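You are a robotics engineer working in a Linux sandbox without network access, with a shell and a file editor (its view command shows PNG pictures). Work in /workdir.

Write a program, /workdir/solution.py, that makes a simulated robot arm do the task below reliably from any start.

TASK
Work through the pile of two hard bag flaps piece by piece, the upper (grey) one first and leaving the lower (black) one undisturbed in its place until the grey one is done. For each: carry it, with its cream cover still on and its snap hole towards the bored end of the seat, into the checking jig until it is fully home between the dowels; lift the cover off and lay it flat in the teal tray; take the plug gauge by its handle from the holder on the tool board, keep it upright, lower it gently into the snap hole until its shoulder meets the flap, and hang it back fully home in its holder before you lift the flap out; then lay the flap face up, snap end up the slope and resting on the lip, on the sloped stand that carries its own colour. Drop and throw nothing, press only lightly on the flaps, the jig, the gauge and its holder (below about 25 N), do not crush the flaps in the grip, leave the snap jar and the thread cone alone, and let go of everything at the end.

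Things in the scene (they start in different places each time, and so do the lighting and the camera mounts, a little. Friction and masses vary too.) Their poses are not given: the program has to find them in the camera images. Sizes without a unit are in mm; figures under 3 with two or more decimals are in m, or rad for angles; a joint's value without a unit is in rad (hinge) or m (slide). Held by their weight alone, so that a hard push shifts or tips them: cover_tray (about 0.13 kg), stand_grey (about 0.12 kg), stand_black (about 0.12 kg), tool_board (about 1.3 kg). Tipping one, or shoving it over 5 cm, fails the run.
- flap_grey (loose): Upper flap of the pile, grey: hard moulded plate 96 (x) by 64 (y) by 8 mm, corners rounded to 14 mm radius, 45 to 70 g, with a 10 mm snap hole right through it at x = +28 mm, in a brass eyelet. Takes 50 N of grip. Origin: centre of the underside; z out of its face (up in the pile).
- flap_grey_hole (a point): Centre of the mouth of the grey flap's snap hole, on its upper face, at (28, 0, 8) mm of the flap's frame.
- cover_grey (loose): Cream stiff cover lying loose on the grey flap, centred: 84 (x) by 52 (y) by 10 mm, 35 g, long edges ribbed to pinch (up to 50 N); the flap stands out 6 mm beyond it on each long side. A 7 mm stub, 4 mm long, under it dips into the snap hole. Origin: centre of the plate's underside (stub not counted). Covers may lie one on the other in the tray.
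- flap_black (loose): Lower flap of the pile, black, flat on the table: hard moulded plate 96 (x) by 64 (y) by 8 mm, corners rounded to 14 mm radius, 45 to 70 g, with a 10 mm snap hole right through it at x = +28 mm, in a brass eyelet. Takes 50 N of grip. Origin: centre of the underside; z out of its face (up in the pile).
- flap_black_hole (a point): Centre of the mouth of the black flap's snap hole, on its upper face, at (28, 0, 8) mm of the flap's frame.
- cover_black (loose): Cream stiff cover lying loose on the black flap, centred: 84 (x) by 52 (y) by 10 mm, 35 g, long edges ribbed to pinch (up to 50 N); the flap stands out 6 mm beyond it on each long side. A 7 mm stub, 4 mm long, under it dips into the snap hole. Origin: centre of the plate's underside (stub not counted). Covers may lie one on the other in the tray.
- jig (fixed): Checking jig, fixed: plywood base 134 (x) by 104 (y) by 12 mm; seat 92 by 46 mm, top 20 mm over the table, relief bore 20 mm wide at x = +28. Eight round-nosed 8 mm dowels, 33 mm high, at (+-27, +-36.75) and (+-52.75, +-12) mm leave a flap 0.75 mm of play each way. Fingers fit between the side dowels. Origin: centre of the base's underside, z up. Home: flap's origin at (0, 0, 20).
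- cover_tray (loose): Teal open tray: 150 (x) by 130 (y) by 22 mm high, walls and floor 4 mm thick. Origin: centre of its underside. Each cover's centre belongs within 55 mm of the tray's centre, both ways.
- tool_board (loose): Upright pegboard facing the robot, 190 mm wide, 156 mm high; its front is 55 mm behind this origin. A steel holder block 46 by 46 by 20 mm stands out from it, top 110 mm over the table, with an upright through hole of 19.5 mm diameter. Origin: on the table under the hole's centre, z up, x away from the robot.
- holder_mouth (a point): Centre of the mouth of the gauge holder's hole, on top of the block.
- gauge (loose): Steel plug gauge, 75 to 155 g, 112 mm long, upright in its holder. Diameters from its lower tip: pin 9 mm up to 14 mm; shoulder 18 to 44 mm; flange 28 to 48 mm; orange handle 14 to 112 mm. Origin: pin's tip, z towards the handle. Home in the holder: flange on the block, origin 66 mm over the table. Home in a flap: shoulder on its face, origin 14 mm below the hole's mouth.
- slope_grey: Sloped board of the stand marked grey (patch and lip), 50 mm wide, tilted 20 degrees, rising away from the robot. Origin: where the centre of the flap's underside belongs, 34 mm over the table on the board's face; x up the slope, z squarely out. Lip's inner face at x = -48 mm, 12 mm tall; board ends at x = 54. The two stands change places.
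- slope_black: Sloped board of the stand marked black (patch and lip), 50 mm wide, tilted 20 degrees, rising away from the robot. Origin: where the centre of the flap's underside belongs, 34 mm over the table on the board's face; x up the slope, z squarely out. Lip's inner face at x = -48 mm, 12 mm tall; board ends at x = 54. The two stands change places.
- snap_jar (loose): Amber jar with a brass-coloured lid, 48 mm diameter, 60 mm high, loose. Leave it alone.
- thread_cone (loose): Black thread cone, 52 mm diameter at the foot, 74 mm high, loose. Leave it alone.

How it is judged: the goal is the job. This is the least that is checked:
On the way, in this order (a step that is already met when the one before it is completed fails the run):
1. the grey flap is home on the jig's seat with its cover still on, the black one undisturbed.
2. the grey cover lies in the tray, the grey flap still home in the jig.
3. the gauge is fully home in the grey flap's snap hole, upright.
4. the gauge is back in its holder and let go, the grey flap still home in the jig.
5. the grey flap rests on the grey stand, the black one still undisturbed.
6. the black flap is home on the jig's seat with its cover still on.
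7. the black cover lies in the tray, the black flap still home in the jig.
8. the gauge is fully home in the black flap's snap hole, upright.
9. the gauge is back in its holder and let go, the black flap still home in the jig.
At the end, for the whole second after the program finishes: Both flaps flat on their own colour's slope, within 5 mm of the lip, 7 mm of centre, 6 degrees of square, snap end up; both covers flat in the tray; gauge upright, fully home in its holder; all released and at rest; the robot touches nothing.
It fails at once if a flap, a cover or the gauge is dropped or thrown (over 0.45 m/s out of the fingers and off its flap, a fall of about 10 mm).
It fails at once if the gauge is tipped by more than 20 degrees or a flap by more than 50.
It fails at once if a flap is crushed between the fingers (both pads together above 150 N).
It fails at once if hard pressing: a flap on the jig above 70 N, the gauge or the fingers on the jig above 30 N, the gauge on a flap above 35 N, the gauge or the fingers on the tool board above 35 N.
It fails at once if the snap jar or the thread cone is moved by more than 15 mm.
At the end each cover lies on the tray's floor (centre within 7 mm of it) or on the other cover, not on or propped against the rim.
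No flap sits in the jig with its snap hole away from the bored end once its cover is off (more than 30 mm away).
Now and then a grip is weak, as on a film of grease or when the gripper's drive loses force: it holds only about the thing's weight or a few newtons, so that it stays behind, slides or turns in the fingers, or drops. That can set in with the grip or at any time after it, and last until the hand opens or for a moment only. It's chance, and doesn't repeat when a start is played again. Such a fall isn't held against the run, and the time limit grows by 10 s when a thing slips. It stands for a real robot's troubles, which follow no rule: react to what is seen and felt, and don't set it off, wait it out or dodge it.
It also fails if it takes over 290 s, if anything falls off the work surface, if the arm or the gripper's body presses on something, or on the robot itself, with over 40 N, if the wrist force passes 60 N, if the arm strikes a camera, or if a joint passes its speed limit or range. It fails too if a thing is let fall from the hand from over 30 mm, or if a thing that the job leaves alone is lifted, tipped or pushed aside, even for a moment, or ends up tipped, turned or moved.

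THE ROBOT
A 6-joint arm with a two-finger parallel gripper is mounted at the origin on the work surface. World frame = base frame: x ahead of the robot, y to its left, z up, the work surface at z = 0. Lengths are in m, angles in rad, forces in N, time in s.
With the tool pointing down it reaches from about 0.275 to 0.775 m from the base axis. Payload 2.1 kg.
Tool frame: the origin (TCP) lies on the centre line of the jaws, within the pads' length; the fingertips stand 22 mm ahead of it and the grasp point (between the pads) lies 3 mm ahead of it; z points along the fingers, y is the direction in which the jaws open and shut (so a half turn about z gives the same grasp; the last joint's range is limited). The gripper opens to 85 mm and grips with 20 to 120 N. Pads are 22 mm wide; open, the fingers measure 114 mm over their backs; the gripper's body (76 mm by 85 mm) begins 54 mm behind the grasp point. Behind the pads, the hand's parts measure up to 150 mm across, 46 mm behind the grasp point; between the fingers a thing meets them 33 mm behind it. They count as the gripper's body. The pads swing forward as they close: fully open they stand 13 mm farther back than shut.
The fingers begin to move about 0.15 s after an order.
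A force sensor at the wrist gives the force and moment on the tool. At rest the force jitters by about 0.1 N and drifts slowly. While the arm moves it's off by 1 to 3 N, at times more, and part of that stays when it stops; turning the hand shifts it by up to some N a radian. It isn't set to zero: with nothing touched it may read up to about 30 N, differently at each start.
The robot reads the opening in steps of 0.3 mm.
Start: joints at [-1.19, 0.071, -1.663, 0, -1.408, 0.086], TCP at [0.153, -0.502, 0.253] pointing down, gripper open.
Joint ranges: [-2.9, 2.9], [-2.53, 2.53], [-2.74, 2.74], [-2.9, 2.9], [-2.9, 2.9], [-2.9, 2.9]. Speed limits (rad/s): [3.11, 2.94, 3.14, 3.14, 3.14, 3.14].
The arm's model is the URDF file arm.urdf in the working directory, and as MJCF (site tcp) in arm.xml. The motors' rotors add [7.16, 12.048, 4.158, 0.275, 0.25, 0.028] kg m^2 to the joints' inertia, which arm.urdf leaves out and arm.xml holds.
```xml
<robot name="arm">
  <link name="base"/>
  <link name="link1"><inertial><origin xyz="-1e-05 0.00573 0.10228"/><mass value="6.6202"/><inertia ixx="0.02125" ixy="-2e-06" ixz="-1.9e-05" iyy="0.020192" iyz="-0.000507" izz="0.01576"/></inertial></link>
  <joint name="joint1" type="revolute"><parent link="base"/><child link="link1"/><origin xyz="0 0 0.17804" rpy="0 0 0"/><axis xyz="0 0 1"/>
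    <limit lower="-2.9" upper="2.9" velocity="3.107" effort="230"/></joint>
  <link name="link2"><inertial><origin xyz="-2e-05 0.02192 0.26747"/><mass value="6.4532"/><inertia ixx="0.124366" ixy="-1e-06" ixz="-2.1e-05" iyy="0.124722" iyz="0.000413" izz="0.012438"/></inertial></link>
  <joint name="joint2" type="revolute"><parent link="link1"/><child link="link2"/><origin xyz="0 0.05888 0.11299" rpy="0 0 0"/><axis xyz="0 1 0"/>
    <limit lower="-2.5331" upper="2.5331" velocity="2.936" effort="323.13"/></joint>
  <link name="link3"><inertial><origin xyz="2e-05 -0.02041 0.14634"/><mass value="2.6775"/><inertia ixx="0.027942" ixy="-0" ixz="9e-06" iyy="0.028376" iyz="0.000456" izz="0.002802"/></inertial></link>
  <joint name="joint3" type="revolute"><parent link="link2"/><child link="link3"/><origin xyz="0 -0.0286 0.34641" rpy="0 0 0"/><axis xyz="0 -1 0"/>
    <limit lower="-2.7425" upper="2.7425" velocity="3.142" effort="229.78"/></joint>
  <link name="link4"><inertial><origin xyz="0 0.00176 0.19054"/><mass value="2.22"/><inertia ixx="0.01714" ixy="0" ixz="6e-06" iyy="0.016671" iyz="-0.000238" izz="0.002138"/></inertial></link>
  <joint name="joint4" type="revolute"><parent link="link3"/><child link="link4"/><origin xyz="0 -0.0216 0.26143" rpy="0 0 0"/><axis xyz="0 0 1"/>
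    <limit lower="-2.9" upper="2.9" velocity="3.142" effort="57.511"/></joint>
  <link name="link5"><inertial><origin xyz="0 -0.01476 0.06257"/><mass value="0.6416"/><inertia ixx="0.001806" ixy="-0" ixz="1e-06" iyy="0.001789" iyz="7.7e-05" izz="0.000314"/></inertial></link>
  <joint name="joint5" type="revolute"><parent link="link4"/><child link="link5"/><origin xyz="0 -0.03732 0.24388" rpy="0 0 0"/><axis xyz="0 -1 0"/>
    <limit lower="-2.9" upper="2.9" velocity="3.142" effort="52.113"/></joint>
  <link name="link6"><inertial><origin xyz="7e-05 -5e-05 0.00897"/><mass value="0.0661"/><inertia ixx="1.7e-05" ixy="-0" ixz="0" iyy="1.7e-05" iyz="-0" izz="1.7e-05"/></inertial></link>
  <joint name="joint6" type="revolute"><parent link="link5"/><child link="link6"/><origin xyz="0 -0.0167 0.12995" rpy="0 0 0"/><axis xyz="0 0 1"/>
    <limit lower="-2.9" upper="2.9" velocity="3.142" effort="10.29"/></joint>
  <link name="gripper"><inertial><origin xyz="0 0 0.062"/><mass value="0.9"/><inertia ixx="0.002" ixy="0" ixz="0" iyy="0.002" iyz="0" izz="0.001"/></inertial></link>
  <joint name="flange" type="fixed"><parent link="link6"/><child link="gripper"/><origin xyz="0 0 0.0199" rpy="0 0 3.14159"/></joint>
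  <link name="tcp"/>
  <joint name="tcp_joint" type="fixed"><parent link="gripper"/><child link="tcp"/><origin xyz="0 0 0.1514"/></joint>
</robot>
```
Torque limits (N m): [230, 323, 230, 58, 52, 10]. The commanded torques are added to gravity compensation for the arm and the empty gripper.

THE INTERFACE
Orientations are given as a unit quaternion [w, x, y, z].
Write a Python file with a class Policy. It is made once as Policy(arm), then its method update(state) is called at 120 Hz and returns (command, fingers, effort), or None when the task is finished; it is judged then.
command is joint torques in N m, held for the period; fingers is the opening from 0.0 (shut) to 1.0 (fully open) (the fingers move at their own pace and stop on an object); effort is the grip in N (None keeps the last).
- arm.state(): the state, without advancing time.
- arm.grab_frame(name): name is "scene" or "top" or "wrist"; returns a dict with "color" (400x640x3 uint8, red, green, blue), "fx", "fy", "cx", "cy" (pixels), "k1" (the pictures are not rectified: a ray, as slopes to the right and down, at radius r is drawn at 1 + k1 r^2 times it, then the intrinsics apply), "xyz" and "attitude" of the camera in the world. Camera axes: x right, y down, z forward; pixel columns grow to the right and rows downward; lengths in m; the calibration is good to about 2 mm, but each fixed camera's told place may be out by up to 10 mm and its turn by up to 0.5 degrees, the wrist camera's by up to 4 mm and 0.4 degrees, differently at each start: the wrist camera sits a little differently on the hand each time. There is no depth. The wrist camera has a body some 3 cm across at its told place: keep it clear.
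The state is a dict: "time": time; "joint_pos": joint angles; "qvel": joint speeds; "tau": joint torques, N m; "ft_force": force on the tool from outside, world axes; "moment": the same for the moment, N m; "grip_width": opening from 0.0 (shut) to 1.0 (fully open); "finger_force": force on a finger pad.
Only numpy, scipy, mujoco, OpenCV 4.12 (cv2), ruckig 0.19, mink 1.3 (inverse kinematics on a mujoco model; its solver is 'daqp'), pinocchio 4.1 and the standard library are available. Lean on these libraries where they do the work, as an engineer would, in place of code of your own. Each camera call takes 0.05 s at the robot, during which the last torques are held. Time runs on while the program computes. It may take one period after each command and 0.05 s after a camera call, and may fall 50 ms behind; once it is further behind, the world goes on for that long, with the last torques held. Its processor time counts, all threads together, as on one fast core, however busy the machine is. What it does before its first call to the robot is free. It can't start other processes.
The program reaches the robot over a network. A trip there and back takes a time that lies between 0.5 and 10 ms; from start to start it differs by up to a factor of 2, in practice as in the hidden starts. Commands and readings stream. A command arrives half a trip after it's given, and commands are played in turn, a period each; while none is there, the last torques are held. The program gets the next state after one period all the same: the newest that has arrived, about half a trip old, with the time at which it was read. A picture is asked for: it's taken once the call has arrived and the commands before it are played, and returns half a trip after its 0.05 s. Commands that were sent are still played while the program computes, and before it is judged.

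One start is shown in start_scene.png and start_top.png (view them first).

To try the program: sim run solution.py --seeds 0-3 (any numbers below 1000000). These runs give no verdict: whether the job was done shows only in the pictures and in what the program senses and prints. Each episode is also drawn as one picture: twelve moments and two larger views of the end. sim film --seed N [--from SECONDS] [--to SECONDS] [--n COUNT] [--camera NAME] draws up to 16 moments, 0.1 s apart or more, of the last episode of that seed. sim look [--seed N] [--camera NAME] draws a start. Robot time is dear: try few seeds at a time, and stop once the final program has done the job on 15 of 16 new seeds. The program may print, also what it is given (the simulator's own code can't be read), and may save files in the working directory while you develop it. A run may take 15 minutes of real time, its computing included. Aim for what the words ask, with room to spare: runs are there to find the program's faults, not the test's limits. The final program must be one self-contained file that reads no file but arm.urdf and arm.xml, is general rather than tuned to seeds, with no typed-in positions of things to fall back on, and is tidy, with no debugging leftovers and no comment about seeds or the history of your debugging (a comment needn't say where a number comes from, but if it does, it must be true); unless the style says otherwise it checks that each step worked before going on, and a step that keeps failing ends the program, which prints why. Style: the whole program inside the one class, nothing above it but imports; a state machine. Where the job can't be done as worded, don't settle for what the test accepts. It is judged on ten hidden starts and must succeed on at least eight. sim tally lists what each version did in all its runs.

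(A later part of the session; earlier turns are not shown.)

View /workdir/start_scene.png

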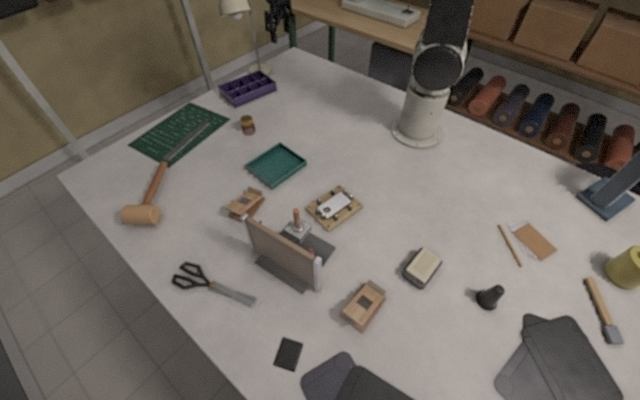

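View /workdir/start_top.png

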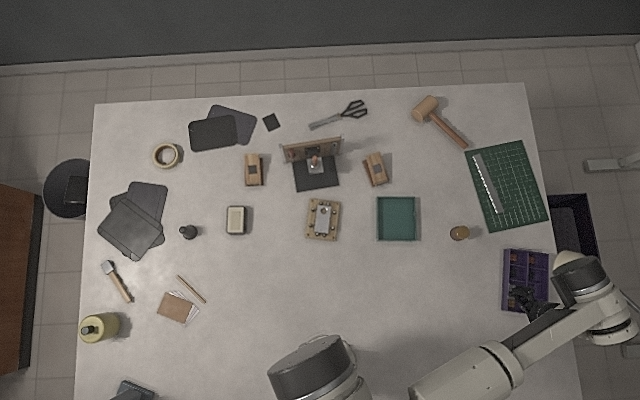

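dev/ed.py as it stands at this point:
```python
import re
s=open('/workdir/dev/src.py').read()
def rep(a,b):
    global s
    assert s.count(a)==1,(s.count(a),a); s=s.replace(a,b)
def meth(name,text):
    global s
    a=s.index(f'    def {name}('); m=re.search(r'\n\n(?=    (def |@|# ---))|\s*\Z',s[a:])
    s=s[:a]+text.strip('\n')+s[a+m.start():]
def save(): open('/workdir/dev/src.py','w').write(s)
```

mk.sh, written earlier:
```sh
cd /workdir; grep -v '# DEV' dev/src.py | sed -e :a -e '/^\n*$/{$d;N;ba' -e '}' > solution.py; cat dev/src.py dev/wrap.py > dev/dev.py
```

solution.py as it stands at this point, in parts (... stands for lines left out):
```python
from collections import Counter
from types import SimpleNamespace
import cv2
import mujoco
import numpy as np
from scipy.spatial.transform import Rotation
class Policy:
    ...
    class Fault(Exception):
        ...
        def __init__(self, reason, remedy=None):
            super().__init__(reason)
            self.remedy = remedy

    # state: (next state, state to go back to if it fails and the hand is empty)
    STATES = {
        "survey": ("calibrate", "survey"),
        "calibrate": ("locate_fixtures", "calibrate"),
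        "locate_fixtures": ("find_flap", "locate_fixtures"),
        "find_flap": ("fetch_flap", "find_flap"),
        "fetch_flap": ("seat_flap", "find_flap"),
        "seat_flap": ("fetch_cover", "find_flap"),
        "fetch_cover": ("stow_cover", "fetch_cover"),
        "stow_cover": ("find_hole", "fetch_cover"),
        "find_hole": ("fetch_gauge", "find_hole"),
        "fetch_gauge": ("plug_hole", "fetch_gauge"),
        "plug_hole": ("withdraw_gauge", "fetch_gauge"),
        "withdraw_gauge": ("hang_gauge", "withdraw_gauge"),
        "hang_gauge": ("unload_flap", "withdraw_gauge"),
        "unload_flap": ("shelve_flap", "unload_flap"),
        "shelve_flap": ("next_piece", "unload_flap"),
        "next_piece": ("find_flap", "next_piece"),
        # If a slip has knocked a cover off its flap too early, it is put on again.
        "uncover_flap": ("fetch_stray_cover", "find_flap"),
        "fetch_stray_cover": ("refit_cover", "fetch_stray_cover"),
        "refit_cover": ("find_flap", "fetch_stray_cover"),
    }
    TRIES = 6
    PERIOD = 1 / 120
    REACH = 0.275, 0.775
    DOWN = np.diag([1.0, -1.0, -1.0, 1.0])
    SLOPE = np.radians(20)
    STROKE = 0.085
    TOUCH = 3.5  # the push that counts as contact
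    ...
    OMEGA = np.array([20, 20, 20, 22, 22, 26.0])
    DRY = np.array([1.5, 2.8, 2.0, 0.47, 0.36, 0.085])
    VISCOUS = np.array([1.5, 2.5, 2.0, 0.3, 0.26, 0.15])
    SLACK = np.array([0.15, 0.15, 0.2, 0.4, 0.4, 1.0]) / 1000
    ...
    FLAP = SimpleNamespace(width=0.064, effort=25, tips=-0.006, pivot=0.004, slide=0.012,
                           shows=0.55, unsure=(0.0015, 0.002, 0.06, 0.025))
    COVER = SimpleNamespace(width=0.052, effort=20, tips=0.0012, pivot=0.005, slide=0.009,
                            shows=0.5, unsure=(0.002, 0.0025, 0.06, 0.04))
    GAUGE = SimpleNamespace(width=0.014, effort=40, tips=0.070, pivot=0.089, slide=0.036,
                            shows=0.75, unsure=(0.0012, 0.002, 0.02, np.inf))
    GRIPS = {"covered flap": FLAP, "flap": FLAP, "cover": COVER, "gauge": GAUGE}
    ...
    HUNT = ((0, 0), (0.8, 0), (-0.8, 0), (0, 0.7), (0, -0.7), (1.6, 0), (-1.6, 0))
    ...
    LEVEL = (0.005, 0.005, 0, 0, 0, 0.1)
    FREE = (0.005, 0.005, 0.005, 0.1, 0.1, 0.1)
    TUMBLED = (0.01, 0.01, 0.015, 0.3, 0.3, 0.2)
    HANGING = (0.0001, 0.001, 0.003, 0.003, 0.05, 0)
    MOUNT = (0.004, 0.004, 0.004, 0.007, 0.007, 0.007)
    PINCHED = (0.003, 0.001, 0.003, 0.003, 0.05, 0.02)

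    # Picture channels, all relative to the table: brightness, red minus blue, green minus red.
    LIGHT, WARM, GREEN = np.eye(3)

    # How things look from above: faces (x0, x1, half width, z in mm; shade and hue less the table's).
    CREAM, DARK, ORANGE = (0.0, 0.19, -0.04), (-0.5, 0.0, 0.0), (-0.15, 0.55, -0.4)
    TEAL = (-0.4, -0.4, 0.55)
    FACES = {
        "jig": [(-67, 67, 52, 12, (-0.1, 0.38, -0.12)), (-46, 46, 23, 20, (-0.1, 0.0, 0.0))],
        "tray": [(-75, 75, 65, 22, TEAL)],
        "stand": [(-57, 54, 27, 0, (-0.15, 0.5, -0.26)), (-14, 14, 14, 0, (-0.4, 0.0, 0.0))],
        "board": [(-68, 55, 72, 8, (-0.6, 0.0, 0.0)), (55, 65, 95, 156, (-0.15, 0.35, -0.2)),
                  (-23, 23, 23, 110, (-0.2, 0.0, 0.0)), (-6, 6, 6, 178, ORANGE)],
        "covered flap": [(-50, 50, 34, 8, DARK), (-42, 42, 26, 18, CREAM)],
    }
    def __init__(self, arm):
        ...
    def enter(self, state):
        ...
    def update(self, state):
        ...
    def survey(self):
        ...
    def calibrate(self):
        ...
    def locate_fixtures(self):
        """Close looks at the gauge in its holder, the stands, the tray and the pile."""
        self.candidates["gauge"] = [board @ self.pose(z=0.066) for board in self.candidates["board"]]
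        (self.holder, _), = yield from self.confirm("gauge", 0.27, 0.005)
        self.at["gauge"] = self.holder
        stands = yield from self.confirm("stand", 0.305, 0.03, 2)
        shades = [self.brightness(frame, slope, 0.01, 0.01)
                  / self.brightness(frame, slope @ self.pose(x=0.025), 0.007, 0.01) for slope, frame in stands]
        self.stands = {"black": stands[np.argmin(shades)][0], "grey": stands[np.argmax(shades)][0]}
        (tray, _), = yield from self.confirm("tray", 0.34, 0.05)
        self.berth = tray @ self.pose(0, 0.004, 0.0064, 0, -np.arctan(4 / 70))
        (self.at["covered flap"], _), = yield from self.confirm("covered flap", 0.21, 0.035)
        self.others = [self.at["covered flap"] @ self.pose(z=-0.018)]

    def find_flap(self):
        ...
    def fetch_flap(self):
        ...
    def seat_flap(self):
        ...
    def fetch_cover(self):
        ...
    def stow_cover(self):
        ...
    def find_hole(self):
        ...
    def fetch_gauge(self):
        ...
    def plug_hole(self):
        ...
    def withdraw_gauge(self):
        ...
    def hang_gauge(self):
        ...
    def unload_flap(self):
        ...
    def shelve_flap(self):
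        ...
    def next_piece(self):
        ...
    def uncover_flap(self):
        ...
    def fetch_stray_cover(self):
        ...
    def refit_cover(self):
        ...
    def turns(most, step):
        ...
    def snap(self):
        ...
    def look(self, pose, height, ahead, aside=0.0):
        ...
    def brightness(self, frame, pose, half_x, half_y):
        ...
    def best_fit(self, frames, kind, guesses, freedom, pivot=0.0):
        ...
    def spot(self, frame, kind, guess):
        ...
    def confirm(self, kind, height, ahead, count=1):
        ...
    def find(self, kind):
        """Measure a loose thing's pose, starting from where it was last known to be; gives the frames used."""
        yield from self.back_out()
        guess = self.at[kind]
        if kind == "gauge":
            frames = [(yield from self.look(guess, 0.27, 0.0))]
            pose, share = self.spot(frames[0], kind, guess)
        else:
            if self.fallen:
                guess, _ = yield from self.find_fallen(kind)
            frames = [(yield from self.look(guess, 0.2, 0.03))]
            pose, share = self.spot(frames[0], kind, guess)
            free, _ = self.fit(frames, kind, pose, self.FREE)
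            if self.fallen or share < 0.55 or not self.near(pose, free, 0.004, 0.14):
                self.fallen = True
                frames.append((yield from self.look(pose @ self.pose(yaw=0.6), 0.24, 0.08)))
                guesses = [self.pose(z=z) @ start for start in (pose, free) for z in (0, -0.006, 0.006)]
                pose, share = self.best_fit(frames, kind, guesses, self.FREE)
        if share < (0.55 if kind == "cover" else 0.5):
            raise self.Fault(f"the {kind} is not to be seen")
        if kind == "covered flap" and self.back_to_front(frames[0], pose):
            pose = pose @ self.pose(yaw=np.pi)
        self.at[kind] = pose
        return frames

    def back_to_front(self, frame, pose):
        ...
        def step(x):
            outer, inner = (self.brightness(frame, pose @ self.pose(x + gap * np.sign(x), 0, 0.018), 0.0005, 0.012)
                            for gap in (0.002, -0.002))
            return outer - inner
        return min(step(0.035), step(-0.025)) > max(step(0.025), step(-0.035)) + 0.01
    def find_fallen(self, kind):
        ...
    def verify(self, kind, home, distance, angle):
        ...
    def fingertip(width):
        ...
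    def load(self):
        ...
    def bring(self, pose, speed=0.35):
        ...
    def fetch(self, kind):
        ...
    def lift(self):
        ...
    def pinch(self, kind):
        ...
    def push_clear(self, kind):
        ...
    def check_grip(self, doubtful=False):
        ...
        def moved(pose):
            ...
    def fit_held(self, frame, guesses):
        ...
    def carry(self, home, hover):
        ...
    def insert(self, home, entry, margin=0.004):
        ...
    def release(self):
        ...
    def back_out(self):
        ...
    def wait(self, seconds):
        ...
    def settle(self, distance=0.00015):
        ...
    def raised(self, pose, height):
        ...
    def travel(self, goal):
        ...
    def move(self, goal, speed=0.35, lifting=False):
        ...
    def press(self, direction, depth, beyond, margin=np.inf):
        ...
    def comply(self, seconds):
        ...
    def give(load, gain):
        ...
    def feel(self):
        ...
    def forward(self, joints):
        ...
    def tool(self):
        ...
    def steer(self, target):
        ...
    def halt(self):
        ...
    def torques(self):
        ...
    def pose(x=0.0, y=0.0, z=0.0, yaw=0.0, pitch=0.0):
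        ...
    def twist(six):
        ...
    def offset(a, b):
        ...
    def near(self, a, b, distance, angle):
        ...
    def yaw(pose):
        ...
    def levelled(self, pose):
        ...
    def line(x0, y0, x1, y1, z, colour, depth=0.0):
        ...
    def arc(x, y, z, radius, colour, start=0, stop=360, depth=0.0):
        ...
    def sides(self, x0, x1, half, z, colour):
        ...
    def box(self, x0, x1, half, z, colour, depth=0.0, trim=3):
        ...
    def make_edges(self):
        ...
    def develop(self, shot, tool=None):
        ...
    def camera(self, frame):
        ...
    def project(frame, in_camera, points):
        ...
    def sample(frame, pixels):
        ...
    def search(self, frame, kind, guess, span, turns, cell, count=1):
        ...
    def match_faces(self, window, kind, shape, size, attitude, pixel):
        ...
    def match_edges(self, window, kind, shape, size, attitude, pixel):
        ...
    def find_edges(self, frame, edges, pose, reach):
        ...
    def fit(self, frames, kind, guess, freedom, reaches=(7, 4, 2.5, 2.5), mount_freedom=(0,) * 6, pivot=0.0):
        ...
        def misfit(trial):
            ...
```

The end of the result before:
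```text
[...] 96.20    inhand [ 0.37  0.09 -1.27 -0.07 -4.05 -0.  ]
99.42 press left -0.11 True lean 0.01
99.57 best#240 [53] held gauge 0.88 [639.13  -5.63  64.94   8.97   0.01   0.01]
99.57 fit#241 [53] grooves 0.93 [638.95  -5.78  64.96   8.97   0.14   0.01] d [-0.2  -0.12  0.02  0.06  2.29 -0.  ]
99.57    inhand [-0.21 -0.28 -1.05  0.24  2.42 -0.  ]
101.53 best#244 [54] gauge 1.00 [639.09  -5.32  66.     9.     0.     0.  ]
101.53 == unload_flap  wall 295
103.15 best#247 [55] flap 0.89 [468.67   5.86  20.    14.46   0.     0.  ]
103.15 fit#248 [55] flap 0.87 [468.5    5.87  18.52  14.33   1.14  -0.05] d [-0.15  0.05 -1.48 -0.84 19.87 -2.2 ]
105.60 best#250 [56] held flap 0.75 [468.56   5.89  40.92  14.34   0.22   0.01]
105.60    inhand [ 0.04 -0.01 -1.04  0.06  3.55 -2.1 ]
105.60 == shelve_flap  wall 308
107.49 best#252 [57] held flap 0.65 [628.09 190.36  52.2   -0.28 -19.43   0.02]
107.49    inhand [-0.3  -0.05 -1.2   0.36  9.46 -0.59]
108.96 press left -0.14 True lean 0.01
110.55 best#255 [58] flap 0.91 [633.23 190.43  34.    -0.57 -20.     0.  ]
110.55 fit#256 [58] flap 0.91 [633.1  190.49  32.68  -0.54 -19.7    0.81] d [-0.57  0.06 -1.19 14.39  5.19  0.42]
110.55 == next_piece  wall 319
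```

```bash
cd /workdir; for k in 0.26078 0.25913 0.26731; do echo "--- $k"; grep -E "shades|press|MOVED|WEAK|weak|best#.*\] (rim|cover|flap|stand|tray|gauge|covered flap|jig) |fit#.*\] cover " dev/run_$k.txt | cut -c1-150; done
```

```bash
cd /workdir; cat > dev/t12.py <<'E'
import pickle,cv2,numpy as np,sys
rows=[]
for k in sys.argv[1:]:
    d=pickle.load(open(f'dev/run_{k}.pkl','rb')); F=d['frames']
    st=[f for f in F if f['state']=='locate_fixtures'][1:3]
    cov=[f for f in F if f['state']=='stow_cover' and not f['holding']][-1:]
    sh=[f for f in F if f['state']=='shelve_flap' and not f['holding']]
    ims=[]
    for f in st+cov+sh:
        im=f['color'][:330,130:510,::-1].copy(); cv2.putText(im,'y=%.2f'%f['xyz'][1],(5,20),0,.6,(0,255,255),2); ims.append(im)
    rows.append(np.hstack(ims))
cv2.imwrite('pics/m.png',np.vstack(rows))
E
python3 dev/t12.py 0.27520 0.26078 0.25913 0.26731
```

View /workdir/pics/m.png

```text
--- 0.26078
9.12 best#2 [4] jig 0.79 [438.89  24.69   0.    -2.84   0.     0.  ]
10.00 best#6 [7] gauge 1.00 [621.22 -21.97  66.     5.98   0.     0.  ]
11.07 best#9 [8] stand 0.78 [653.73 218.45  34.     9.94 -20.     0.  ]
12.57 best#12 [9] stand 0.78 [ 653.22 -193.58   34.     -9.5   -20.      0.  ]
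12.57 shades [0.65 0.36]
13.57 best#15 [10] tray 0.99 [ 457.71 -240.49    0.      0.33    0.      0.  ]
15.41 best#18 [11] covered flap 0.88 [487.25 241.62  18.     3.75   0.     0.  ]
15.92 best#21 [12] covered flap 0.88 [487.24 241.66  18.     3.79   0.     0.  ]
15.92 best#26 [12] rim 0.95 [487.28 241.53  18.     3.76   0.     0.  ]
21.57 press left -0.18 True lean 0.01
23.15 best#35 [15] covered flap 0.83 [441.64  23.71  20.    -3.14   0.     0.  ]
23.62 best#39 [16] cover 0.83 [441.63  23.72  28.    -3.13   0.     0.  ]
23.62 fit#40 [16] cover 0.84 [441.56  23.83  27.52  -3.15  -0.12   1.23] d [-0.08  0.11 -0.48 21.51 -2.04 -0.28]
27.17 WEAK
27.27 weak ends
27.61 MOVED IN HAND
29.51 press left 1.28 True lean 0.01
31.05 best#71 [20] cover 0.74 [ 456.56 -236.45    6.4    -0.08   -3.27    0.  ]
31.05 fit#72 [20] cover 0.80 [ 456.72 -236.38    7.12   -0.1    -3.48    1.04] d [ 0.21  0.07  0.71 18.12 -3.73 -0.32]
32.77 best#75 [21] flap 0.82 [441.58  23.73  20.    -3.07   0.     0.  ]
34.41 best#79 [22] gauge 1.00 [621.23 -22.07  66.     5.96   0.     0.  ]
36.96 WEAK
37.21 MOVED IN HAND
38.49 press left -3.01 False lean 0.00
38.64 MOVED IN HAND
38.64 weak ends
41.02 best#260 [25] gauge 1.00 [621.24 -21.92  66.     5.95   0.     0.  ]
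48.92 press left -0.19 True lean 0.01
54.46 press left -0.17 True lean 0.01
56.58 best#284 [33] gauge 1.00 [621.2  -21.73  66.     5.97   0.     0.  ]
58.23 best#287 [34] flap 0.83 [441.58  23.76  20.    -3.09   0.     0.  ]
64.04 press left -0.10 True lean 0.01
65.62 best#295 [37] flap 0.85 [653.96 218.74  34.    10.09 -20.     0.  ]
67.03 best#299 [38] covered flap 0.86 [487.31 241.66   0.     3.83   0.     0.  ]
67.03 best#304 [38] rim 0.90 [487.26 241.54   0.     3.72   0.     0.  ]
72.73 press left -0.13 True lean 0.01
74.31 best#313 [41] covered flap 0.82 [441.62  23.78  20.    -3.13   0.     0.  ]
74.78 best#317 [42] cover 0.85 [441.64  23.77  28.    -3.09   0.     0.  ]
74.78 fit#318 [42] cover 0.90 [441.47  23.93  26.67  -3.09   0.23   1.52] d [-0.18  0.14 -1.33 26.54  4.1  -0.03]
80.65 press left -0.25 True lean 0.01
82.22 best#327 [46] cover 0.75 [ 455.95 -243.46   16.38  -90.07    0.      3.27]
82.22 fit#328 [46] cover 0.88 [ 456.   -243.21   14.53  -90.09    0.75    4.49] d [-0.25 -0.06 -1.85 21.3  13.1  -1.2 ]
84.44 best#331 [47] flap 0.86 [441.57  23.76  20.    -3.07   0.     0.  ]
86.08 best#335 [48] gauge 1.00 [621.2  -21.75  66.     5.95   0.     0.  ]
93.43 press left -0.18 True lean 0.01
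99.00 press left -0.21 True lean 0.01
101.14 best#359 [56] gauge 1.00 [621.22 -21.72  66.     5.96   0.     0.  ]
102.79 best#362 [57] flap 0.86 [441.59  23.75  20.    -3.11   0.     0.  ]
108.74 press left -0.14 True lean 0.01
111.70 best#370 [60] flap 0.95 [ 653.5  -193.63   34.     -9.33  -20.     -0.  ]
--- 0.25913
9.22 best#2 [4] jig 0.73 [467.69  27.05   0.    12.38   0.     0.  ]
10.17 best#6 [7] gauge 1.00 [614.65   5.8   66.     5.99   0.     0.  ]
11.18 best#9 [8] stand 0.75 [637.51 204.    34.    18.49 -20.     0.  ]
12.68 best#12 [9] stand 0.85 [ 653.06 -213.12   34.    -14.52  -20.      0.  ]
12.68 shades [0.67 0.37]
13.70 best#15 [10] tray 0.93 [ 447.31 -244.42    0.     13.93    0.      0.  ]
15.73 best#18 [11] covered flap 0.89 [447.89 255.21  18.    -8.49   0.     0.  ]
16.31 best#21 [12] covered flap 0.91 [448.02 255.03  18.    -8.35   0.     0.  ]
16.31 best#26 [12] rim 0.92 [447.92 255.06  18.    -8.6    0.     0.  ]
22.01 press left -0.13 True lean 0.01
23.58 best#35 [15] covered flap 0.88 [467.49  25.51  20.    11.73   0.     0.  ]
24.05 best#39 [16] cover 0.85 [467.44  25.51  28.    11.68   0.     0.  ]
24.05 fit#40 [16] cover 0.88 [467.29  25.65  26.79  11.65  -0.36   1.56] d [-0.11  0.17 -1.21 27.28 -6.23 -0.49]
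29.96 press left -0.19 True lean 0.01
31.50 best#49 [20] cover 0.86 [ 446.46 -240.5     6.4    13.95   -3.27   -0.  ]
31.50 fit#50 [20] cover 0.87 [ 446.35 -240.42    5.63   13.93   -3.2     0.97] d [-0.13  0.1  -0.77 16.98  1.24 -0.31]
33.31 best#53 [21] flap 0.81 [467.42  25.59  20.    11.89   0.     0.  ]
34.90 best#57 [22] gauge 1.00 [614.55   5.57  66.     5.99   0.     0.  ]
38.87 WEAK
38.97 weak ends
40.14 MOVED IN HAND
42.58 press left -1.00 True lean 0.01
48.14 press left -0.99 True lean 0.01
50.10 best#167 [30] gauge 1.00 [614.81   5.78  66.     5.99   0.     0.  ]
51.68 best#170 [31] flap 0.83 [467.43  25.58  20.    11.91   0.     0.  ]
57.80 press left 0.01 True lean 0.01
60.77 best#178 [34] flap 0.89 [637.53 204.13  34.    18.51 -20.     0.  ]
62.24 best#182 [35] covered flap 0.86 [448.1  255.08   0.    -8.43   0.     0.  ]
62.24 best#187 [35] rim 0.86 [448.05 255.06   0.    -8.6    0.     0.  ]
68.04 press left -0.13 True lean 0.01
69.62 best#196 [38] covered flap 0.79 [467.37  25.57  20.    11.61   0.     0.  ]
70.10 best#200 [39] cover 0.86 [467.32  25.56  28.    11.59   0.     0.  ]
70.10 fit#201 [39] cover 0.88 [467.09  25.69  26.34  11.57   0.17   1.63] d [-0.2   0.17 -1.66 28.45  2.93 -0.36]
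76.01 press left -0.25 True lean 0.01
77.58 best#210 [43] cover 0.64 [ 447.47 -247.39   16.38  -75.82    0.      3.27]
77.58 fit#211 [43] cover 0.85 [ 447.51 -246.91   12.56  -75.88    1.22    4.2 ] d [-0.45 -0.06 -3.83 16.24 21.15 -2.36]
79.91 best#214 [44] flap 0.81 [467.3   25.52  20.    11.86   0.     0.  ]
81.49 best#218 [45] gauge 1.00 [614.84   5.75  66.     5.99   0.     0.  ]
89.28 press left -0.18 True lean 0.01
94.70 press left -0.17 True lean 0.01
96.83 best#242 [53] gauge 1.00 [614.66   5.72  66.     5.98   0.     0.  ]
98.42 best#245 [54] flap 0.80 [467.26  25.51  20.    11.85   0.     0.  ]
104.88 press left 0.07 True lean 0.01
106.45 best#253 [57] flap 0.93 [ 653.05 -213.02   34.    -14.41  -20.      0.  ]
--- 0.26731
8.89 best#2 [4] jig 0.88 [460.87   0.25   0.     6.51   0.     0.  ]
9.85 best#6 [7] gauge 0.97 [611.85   9.31  66.     5.98   0.     0.  ]
10.86 best#9 [8] stand 0.84 [629.3  190.95  34.    -2.89 -20.     0.  ]
12.26 best#12 [9] stand 0.89 [ 646.41 -185.52   34.     -5.68  -20.     -0.  ]
12.26 shades [0.67 0.54]
13.24 best#15 [10] tray 1.00 [ 485.82 -274.68    0.      9.22    0.      0.  ]
15.24 best#18 [11] covered flap 0.80 [470.06 240.83  18.   -19.15   0.     0.  ]
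15.78 best#21 [12] covered flap 0.81 [469.91 240.85  18.   -19.18   0.     0.  ]
15.78 best#26 [12] rim 0.95 [469.9  240.36  18.   -19.29   0.     0.  ]
21.52 press left -0.18 True lean 0.01
23.10 best#35 [15] covered flap 0.83 [463.38   1.33  20.     6.3    0.     0.  ]
23.57 best#39 [16] cover 0.82 [463.36   1.31  28.     6.35   0.     0.  ]
23.57 fit#40 [16] cover 0.88 [463.32   1.45  27.71   6.33  -0.16   1.71] d [-0.03  0.14 -0.29 29.92 -2.77 -0.41]
29.44 press left -0.19 True lean 0.01
30.99 best#49 [20] cover 0.82 [ 485.14 -270.45    6.4     9.09   -3.27    0.  ]
30.99 fit#50 [20] cover 0.84 [ 485.15 -270.35    6.45    9.08   -3.14    1.18] d [ 0.02  0.1   0.05 20.56  2.19 -0.29]
32.77 best#53 [21] flap 0.86 [463.38   1.27  20.     6.61   0.     0.  ]
34.37 best#57 [22] gauge 1.00 [611.88   9.29  66.     5.97   0.     0.  ]
42.15 press left -0.18 True lean 0.01
47.58 press left -0.11 True lean 0.01
49.70 best#81 [30] gauge 1.00 [611.76   9.66  66.     5.96   0.     0.  ]
51.28 best#84 [31] flap 0.85 [463.38   1.26  20.     6.64   0.     0.  ]
57.10 press left 0.07 True lean 0.01
60.06 best#92 [34] flap 0.87 [629.35 191.27  34.    -2.51 -20.     0.  ]
62.44 best#96 [35] covered flap 0.73 [469.97 240.73   0.   -19.2    0.     0.  ]
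62.44 best#101 [35] rim 0.80 [469.95 240.35   0.   -19.27   0.     0.  ]
68.32 press left -0.18 True lean 0.01
69.89 best#110 [38] covered flap 0.76 [463.23   1.32  20.     6.4    0.     0.  ]
70.37 best#114 [39] cover 0.81 [463.29   1.32  28.     6.36   0.     0.  ]
70.37 fit#115 [39] cover 0.88 [463.18   1.38  27.25   6.34  -0.03   1.07] d [-0.09  0.07 -0.75 18.61 -0.52 -0.3 ]
76.24 press left -0.23 True lean 0.01
77.81 best#124 [43] cover 0.89 [ 485.75 -277.29   16.38  -80.8     0.      3.27]
77.81 fit#125 [43] cover 0.88 [ 485.88 -277.18   15.57  -80.88    0.49    4.3 ] d [-0.09  0.1  -0.82 17.92  8.43 -1.83]
80.11 best#128 [44] flap 0.85 [463.27   1.24  20.     6.48   0.     0.  ]
81.69 best#132 [45] gauge 1.00 [611.76   9.66  66.     5.93   0.     0.  ]
89.47 press left -0.18 True lean 0.01
94.88 press left -0.11 True lean 0.01
97.02 best#156 [53] gauge 1.00 [611.86   9.74  66.     5.96   0.     0.  ]
98.61 best#159 [54] flap 0.85 [463.28   1.25  20.     6.57   0.     0.  ]
104.41 press left -0.05 True lean 0.01
105.98 best#167 [57] flap 0.99 [ 646.46 -185.43   34.     -5.5   -20.      0.  ]
```

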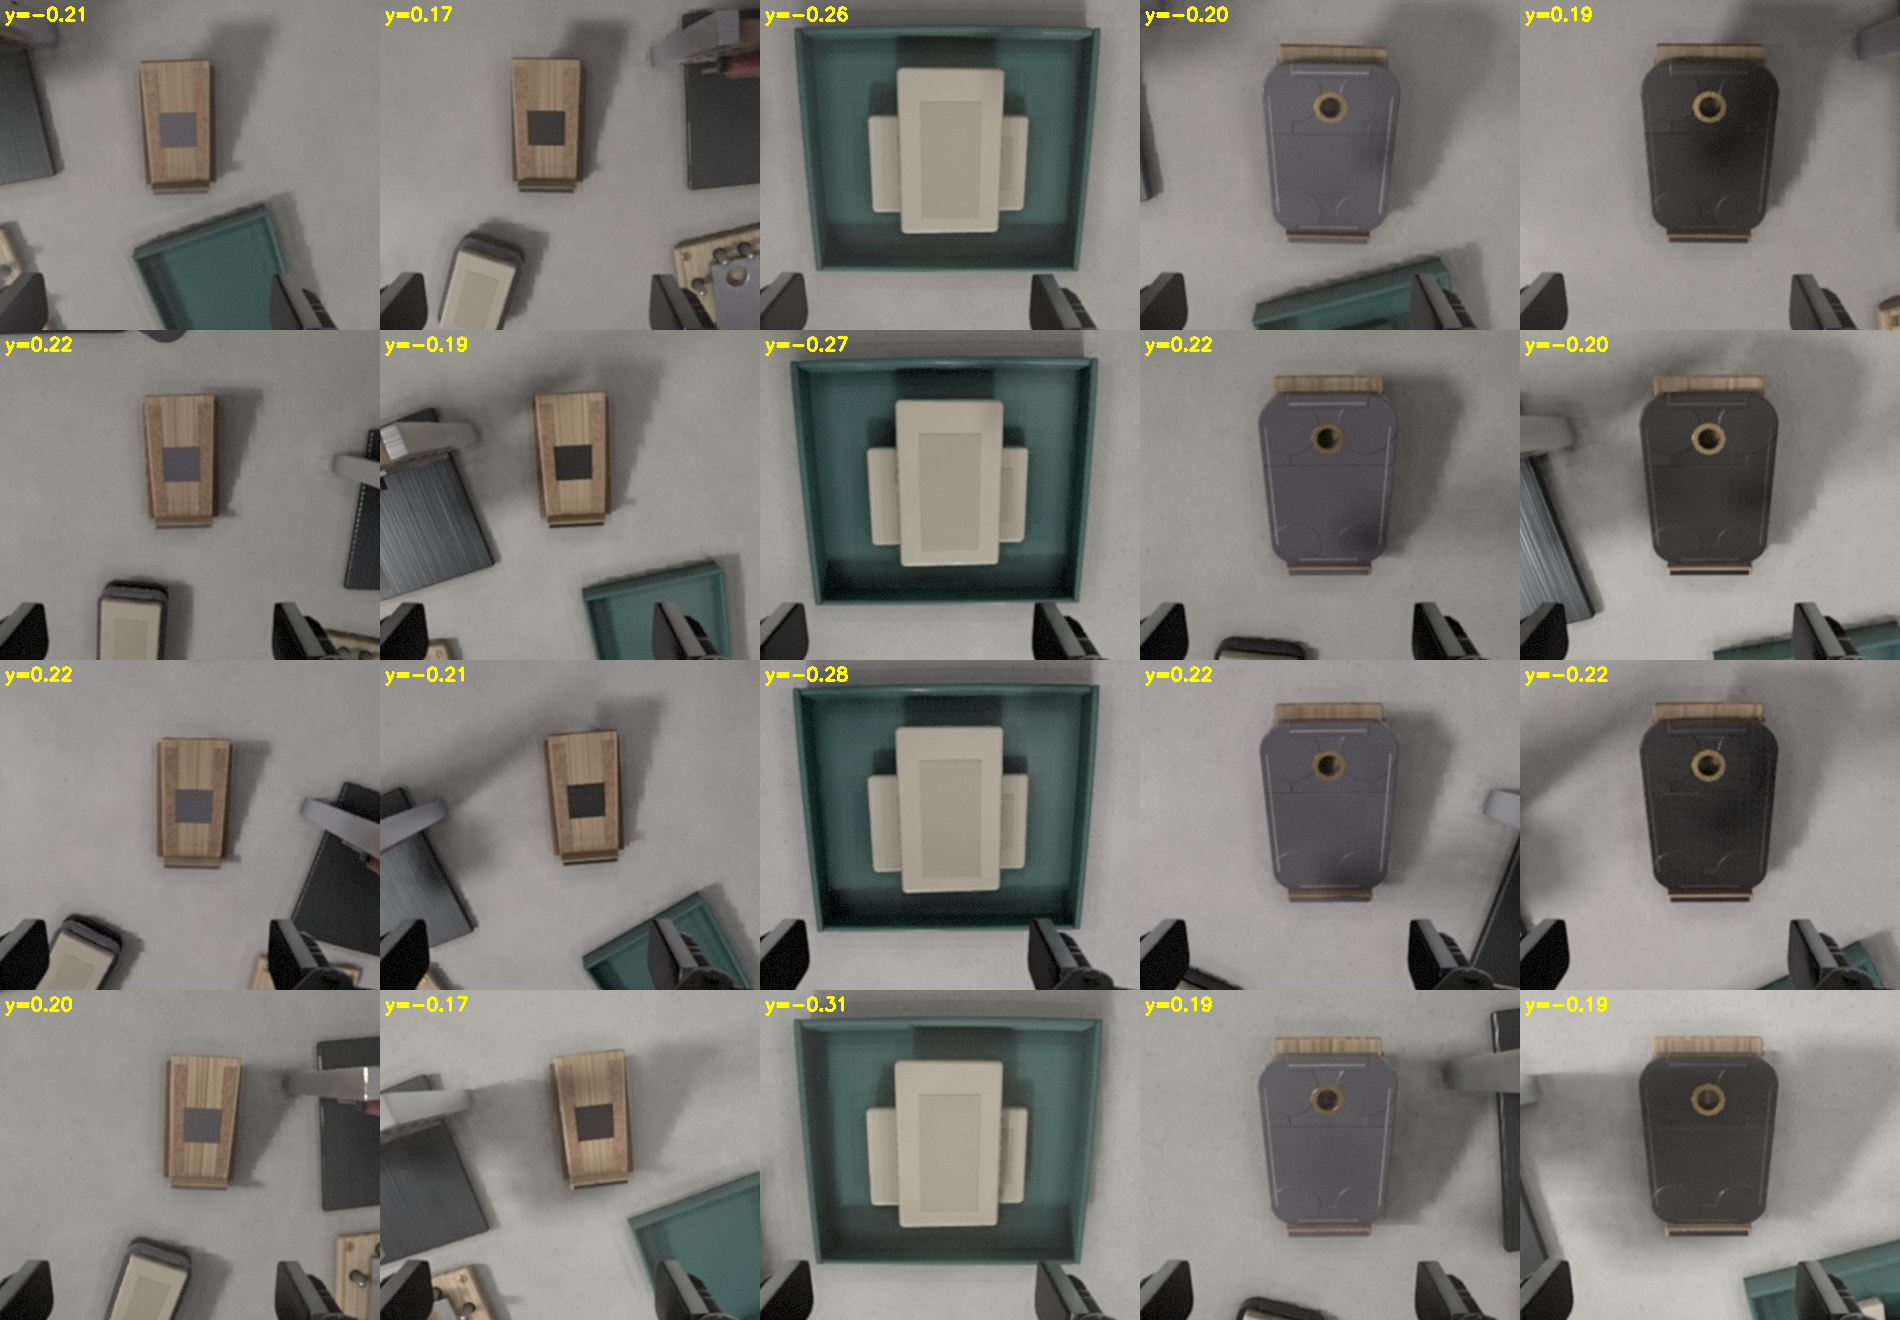

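```bash
cd /workdir; cat dev/off.py | head -30; cat > dev/t13.py <<'E'
import sys,glob,pickle; sys.path.insert(0,'dev')
from off import *
import numpy as np
np.set_printoptions(precision=3,suppress=True,linewidth=200)
seen=set()
for fn in glob.glob('dev/run_0*.pkl')+glob.glob('dev/b*/run_0*.pkl'):
    k=fn.split('run_')[1]
    if k in seen: continue
    d=pickle.load(open(fn,'rb'))
    if not d.get('stands'): continue
    seen.add(k); P.mount=d['mount']; out=[]
    fs=[f for f in d['frames'] if f['state']=='locate_fixtures']
    for c in ('grey','black'):
        s=d['stands'][c]; f=min(fs,key=lambda f:np.hypot(*(np.array(f['xyz'][:2])-s[:2,3]))); f=P.develop(f,f['tool'])
        def col(pose,hx,hy):
            st=np.linspace(-1,1,15); g=np.dstack(np.broadcast_arrays(hx*st,hy*st[:,None],0))
            return P.sample(f,P.project(f,np.linalg.solve(P.camera(f),pose),g)).mean((0,1))
        p,w=col(s,.01,.01),col(s@P.pose(x=.025),.007,.01)
        out.append([p[0]/w[0],(p[0]-w[0])/w[1],(p[0]-w[0])/(w[1]-p[1]),-(p[1]+p[2])])
    print(k,np.array(out).T.ravel())
E
python3 dev/t13.py
```

```text
from u import *
import mujoco, time, glob
np.set_printoptions(precision=2,suppress=True,linewidth=200)
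exec(open('/workdir/dev/src.py').read())
P=Policy.__new__(Policy); P.edges=P.make_edges()
m=mujoco.MjModel.from_xml_path('/workdir/arm.xml'); d=mujoco.MjData(m)
def fk(q):
    d.qpos[:]=q; mujoco.mj_forward(m,d); T=np.eye(4); T[:3,3]=d.site_xpos[0]; T[:3,:3]=d.site_xmat[0].reshape(3,3); return T
def sh(T): return np.r_[T[:3,3]*1e3,Rot.from_matrix(T[:3,:3]).as_euler('ZYX',degrees=True)]
def draw(f,kind,pose,k=3,size=300,gain=None):
    e=P.edges[kind]; uv=P.project(f,np.linalg.solve(P.camera(f),pose),e[:,:3])
    im=f['color'][...,::-1].astype(np.float32); im=np.clip(255*(im/np.percentile(im,99.5))**.75,0,255).astype(np.uint8)
    im=cv2.resize(im,None,fx=k,fy=k,interpolation=cv2.INTER_CUBIC)
    pts,ac,seen,_,_=P.find_edges(f,e,pose,2.5); r=((P.project(f,np.linalg.solve(P.camera(f),pose),pts)-seen)*ac).sum(1)
    for p in uv: cv2.circle(im,tuple(np.int32((p+.5)*k)),1,(255,0,0),-1)
    for p,x in zip(seen,r): cv2.circle(im,tuple(np.int32((p+.5)*k)),1,(0,255,0) if abs(x)<.5 else (0,255,255) if abs(x)<1 else (0,0,255),-1)
    c=np.clip(((uv.min(0)+uv.max(0))/2).astype(int)-size//2,0,[640-size,400-size])*k
    return im[c[1]:c[1]+size*k,c[0]:c[0]+size*k]
def flat(f,pose,z,half=.06,res=.0002):
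    s=np.arange(half,-half+res/2,-res); X,Y=np.meshgrid(s,s,indexing='ij')
    uv=P.project(f,np.linalg.solve(P.camera(f),pose),np.dstack([X,Y,X*0+z])).astype(np.float32)
    im=cv2.remap(f['color'],uv,None,cv2.INTER_CUBIC)[...,::-1].astype(np.float32)
    return np.clip(255*(im/np.percentile(im,99.5))**.75,0,255).astype(np.uint8)
def mont(ims,n,name='m'):
    ims=list(ims)
    while len(ims)%n: ims.append(ims[0]*0)
    cv2.imwrite(f'/workdir/pics/{name}.png',np.vstack([np.hstack(ims[i:i+n]) for i in range(0,len(ims),n)]))
0.26078.pkl [ 0.651  0.357 -1.253 -2.248 -1.052 -2.214  0.055  0.008]
0.25913.pkl [ 0.67   0.365 -1.083 -2.088 -0.967 -2.1    0.035 -0.001]
0.26731.pkl [ 0.673  0.545 -1.131 -1.585 -1.092 -1.863  0.032 -0.009]
0.27520.pkl [ 0.75   0.487 -0.914 -1.876 -0.822 -2.027  0.043 -0.005]
0.24774.pkl [ 0.777  0.436 -0.652 -1.722 -0.592 -1.809  0.027 -0.005]
0.26080.pkl [ 0.678  0.303 -0.938 -1.937 -0.858 -1.981  0.036 -0.002]
0.27336.pkl [ 0.668  0.34  -0.947 -2.121 -0.825 -2.125  0.048  0.002]
0.25789.pkl [ 0.767  0.37  -0.712 -2.048 -0.623 -2.067  0.039  0.001]
0.25272.pkl [ 0.683  0.404 -0.809 -1.729 -0.719 -1.708  0.042  0.006]
0.27980.pkl [ 0.684  0.363 -1.119 -2.121 -0.946 -2.065  0.051  0.008]
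0.28505.pkl [ 0.677  0.368 -1.04  -2.242 -0.899 -2.237  0.045  0.004]
0.26084.pkl [ 0.732  0.499 -0.978 -1.8   -0.918 -2.13   0.036 -0.009]
0.24165.pkl [ 0.661  0.366 -1.097 -2.044 -0.965 -2.01   0.046  0.005]
0.28329.pkl [ 0.64   0.403 -1.288 -1.879 -1.184 -1.911  0.032 -0.001]
```

```bash
cd /workdir; for f in dev/b*/run_0*.txt; do awk '/== next_piece/{p=1} p&&/== stow_cover/{q=1} /== find_hole/{q=0} q&&/\] cover /{print FILENAME, $0}' $f; done | cut -c1-170
cd dev; python3 - <<'E'
import ed; from ed import *
rep('''        shades = [self.brightness(frame, slope, 0.01, 0.01)
                  / self.brightness(frame, slope @ self.pose(x=0.025), 0.007, 0.01) for slope, frame in stands]
''','''        shades = [self.shade(frame, slope) for slope, frame in stands]
''')
meth('brightness','''
    def colour(self, frame, pose, half_x, half_y):
        """Mean colour of a small rectangle around a pose."""
        steps = np.linspace(-1, 1, 15)
        grid = np.dstack(np.broadcast_arrays(half_x * steps, half_y * steps[:, None], 0))
        in_camera = np.linalg.solve(self.camera(frame), pose)
        return self.sample(frame, self.project(frame, in_camera, grid)).mean((0, 1))

    def shade(self, frame, slope):
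        """How light a stand's patch is against the wood beside it. Glare and shadow cancel out."""
        step = self.colour(frame, slope, 0.01, 0.01) - self.colour(frame, slope @ self.pose(x=0.025), 0.007, 0.01)
        return step @ self.LIGHT / abs(step @ self.WARM)
''')
rep('''(self.brightness(frame, pose @ self.pose(x + gap''','''(self.colour(frame, pose @ self.pose(x + gap''')
rep("            return outer - inner\n","            return (outer - inner) @ self.LIGHT\n")
rep('''            if self.fallen or share < 0.55 or not self.near(pose, free, 0.004, 0.14):
''','''            level = self.near(pose, free, 0.006 if kind == "cover" else 0.004, 0.14)
            if self.fallen or share < 0.5 or not level:
''')
rep('''        if share < (0.55 if kind == "cover" else 0.5):''','''        if share < (0.55 if kind == "cover" and self.fallen else 0.5):''')
save()
E
sh mk.sh; cd ..; grep -n "brightness\|DEV\|note\b\|dbg" solution.py; awk 'length>120' solution.py; md5sum solution.py; mkdir -p dev/b6; mv dev/run_0.* dev/b6/
```

```text
dev/b1/run_0.24774.txt 83.58 fit#306 [43] cover 0.85 [ 454.13 -272.12   50.41  -83.05   -3.97    0.02] d [  0.55  -0.1   -0.54   0.05 -12.43  -2.07]
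dev/b1/run_0.24774.txt 84.21 fit#307 [44] cover 0.84 [ 454.15 -272.29   18.11  -83.06   -4.07    0.03] d [  0.64  -0.1   -0.33   0.19 -14.1   -1.54]
dev/b1/run_0.24774.txt 84.89 fit#308 [45] cover 0.85 [ 454.05 -272.47   17.9   -83.08   -3.96    0.02] d [  0.57  -0.11  -0.45   0.09 -11.63  -1.44]
dev/b1/run_0.24774.txt 85.58 fit#309 [46] cover 0.82 [ 454.09 -272.53   17.99  -83.08   -4.1     0.03] d [  0.63  -0.1   -0.39   0.16 -14.05  -1.4 ]
dev/b1/run_0.24774.txt 86.29 fit#310 [47] cover 0.84 [ 454.05 -272.49   17.94  -83.07   -4.02    0.02] d [  0.6   -0.09  -0.43   0.21 -12.82  -1.21]
dev/b1/run_0.24774.txt 87.01 fit#311 [48] cover 0.84 [ 454.05 -272.45   17.88  -83.09   -3.98    0.01] d [  0.57  -0.1   -0.48   0.03 -12.08  -1.63]
dev/b1/run_0.24774.txt 87.72 fit#312 [49] cover 0.83 [ 454.05 -272.48   17.94  -83.09   -4.02    0.02] d [  0.6   -0.09  -0.42   0.16 -12.75  -1.57]
dev/b1/run_0.25789.txt 83.19 fit#207 [46] cover 0.73 [ 432.94 -239.57   50.88  -87.87   -3.62    0.03] d [ 0.75 -0.34  0.02  0.2  -6.15 -0.48]
dev/b1/run_0.25789.txt 83.83 fit#208 [47] cover 0.74 [ 432.88 -239.64   18.56  -87.87   -3.58    0.03] d [ 0.74 -0.34  0.1   0.27 -5.6   0.32]
dev/b1/run_0.25789.txt 84.54 fit#209 [48] cover 0.71 [ 432.76 -239.85   18.41  -87.88   -3.59    0.01] d [ 0.74 -0.34  0.07  0.21 -5.32  0.47]
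dev/b1/run_0.25789.txt 85.25 fit#210 [49] cover 0.73 [ 432.78 -239.87   18.47  -87.88   -3.66    0.01] d [ 0.76 -0.34  0.12  0.17 -6.41  0.41]
dev/b1/run_0.25789.txt 85.95 fit#211 [50] cover 0.73 [ 432.79 -239.9    18.48  -87.86   -3.67    0.02] d [ 0.77 -0.33  0.12  0.25 -6.72  0.73]
dev/b1/run_0.25789.txt 86.66 fit#212 [51] cover 0.71 [ 432.78 -239.87   18.54  -87.88   -3.63    0.02] d [ 0.77 -0.32  0.19  0.3  -5.98  0.42]
dev/b1/run_0.25789.txt 87.36 fit#213 [52] cover 0.72 [ 432.78 -239.84   18.41  -87.86   -3.63    0.02] d [ 0.73 -0.33  0.07  0.28 -5.92  0.73]
dev/b1/run_0.26080.txt 93.92 fit#314 [49] cover 0.84 [ 442.1  -252.96   51.02  -95.19   -3.88    0.01] d [  1.    -0.15   0.98  -0.05 -10.79  -1.61]
dev/b1/run_0.26080.txt 94.54 fit#315 [50] cover 0.85 [ 442.13 -253.     19.51  -95.21   -3.84    0.02] d [  1.    -0.15   1.04   0.05 -10.08  -1.39]
dev/b1/run_0.26080.txt 95.24 fit#316 [51] cover 0.86 [ 441.96 -253.19   16.89  -95.17   -4.17   -0.01] d [  0.86  -0.15  -1.41  -0.15 -15.49  -0.38]
dev/b1/run_0.26080.txt 95.94 fit#317 [52] cover 0.86 [ 442.01 -253.22   16.85  -95.17   -4.17   -0.  ] d [  0.84  -0.12  -1.47  -0.11 -15.38  -0.41]
dev/b1/run_0.26080.txt 96.64 fit#318 [53] cover 0.86 [ 441.99 -253.22   16.86  -95.15   -4.2    -0.  ] d [  0.87  -0.14  -1.45  -0.07 -15.89  -0.08]
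dev/b1/run_0.26080.txt 97.34 fit#319 [54] cover 0.85 [ 441.98 -253.21   16.84  -95.15   -4.17   -0.  ] d [  0.85  -0.14  -1.45  -0.05 -15.51   0.01]
dev/b1/run_0.26080.txt 98.06 fit#320 [55] cover 0.86 [ 441.97 -253.2    16.86  -95.16   -4.21   -0.  ] d [  0.86  -0.14  -1.45  -0.07 -16.15  -0.27]
dev/b1/run_0.27336.txt 100.76 fit#474 [54] cover 0.78 [ 441.24 -228.37   51.16 -107.     -4.29   -0.  ] d [  1.19  -0.15   0.98  -0.18 -18.03  -0.55]
dev/b1/run_0.27336.txt 101.38 fit#475 [55] cover 0.81 [ 441.34 -228.25   19.11 -107.05   -3.99    0.  ] d [  0.97  -0.1    0.66  -0.11 -12.72  -0.73]
dev/b1/run_0.27336.txt 102.09 fit#476 [56] cover 0.82 [ 441.05 -228.57   19.04 -107.03   -4.13   -0.01] d [  1.04  -0.12   0.76  -0.1  -14.54  -0.47]
dev/b1/run_0.27336.txt 102.83 fit#477 [57] cover 0.83 [ 441.09 -228.44   18.95 -107.1    -4.     -0.  ] d [  0.97  -0.1    0.68  -0.08 -12.45  -0.75]
dev/b1/run_0.27336.txt 103.56 fit#478 [58] cover 0.81 [ 441.08 -228.47   19.04 -107.06   -4.06    0.  ] d [  1.03  -0.12   0.77  -0.04 -13.58  -0.62]
dev/b1/run_0.27336.txt 104.27 fit#479 [59] cover 0.83 [ 441.13 -228.43   18.93 -107.04   -4.01    0.  ] d [  0.98  -0.1    0.66  -0.   -12.7   -0.21]
dev/b1/run_0.27336.txt 104.97 fit#480 [60] cover 0.82 [ 441.11 -228.45   18.95 -107.09   -4.09    0.01] d [  0.99  -0.09   0.67  -0.   -14.01  -1.18]
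dev/b2/run_0.24165.txt 80.45 best#198 [43] cover 0.83 [ 478.59 -244.47   16.38  -99.31    0.      3.27]
dev/b2/run_0.24165.txt 80.45 fit#199 [43] cover 0.89 [ 478.69 -244.22   14.17  -99.36    0.35    4.4 ] d [-0.27 -0.07 -2.21 19.74  5.96 -1.25]
dev/b2/run_0.28329.txt 87.88 best#207 [46] cover 0.79 [ 471.23 -246.44   16.38  -92.19    0.      3.27]
dev/b2/run_0.28329.txt 87.88 fit#208 [46] cover 0.84 [ 471.08 -246.12   13.45  -92.05    1.09    4.15] d [-0.32 -0.32 -2.92 15.36 19.18  1.13]
85:    # Picture channels, all relative to the table: brightness, red minus blue, green minus red.
504:        """Look at the thing in the hand; if it has moved there, note its new pose and give True.
c46ed5d332e85435fb3fb6c607966cf5  solution.py
```

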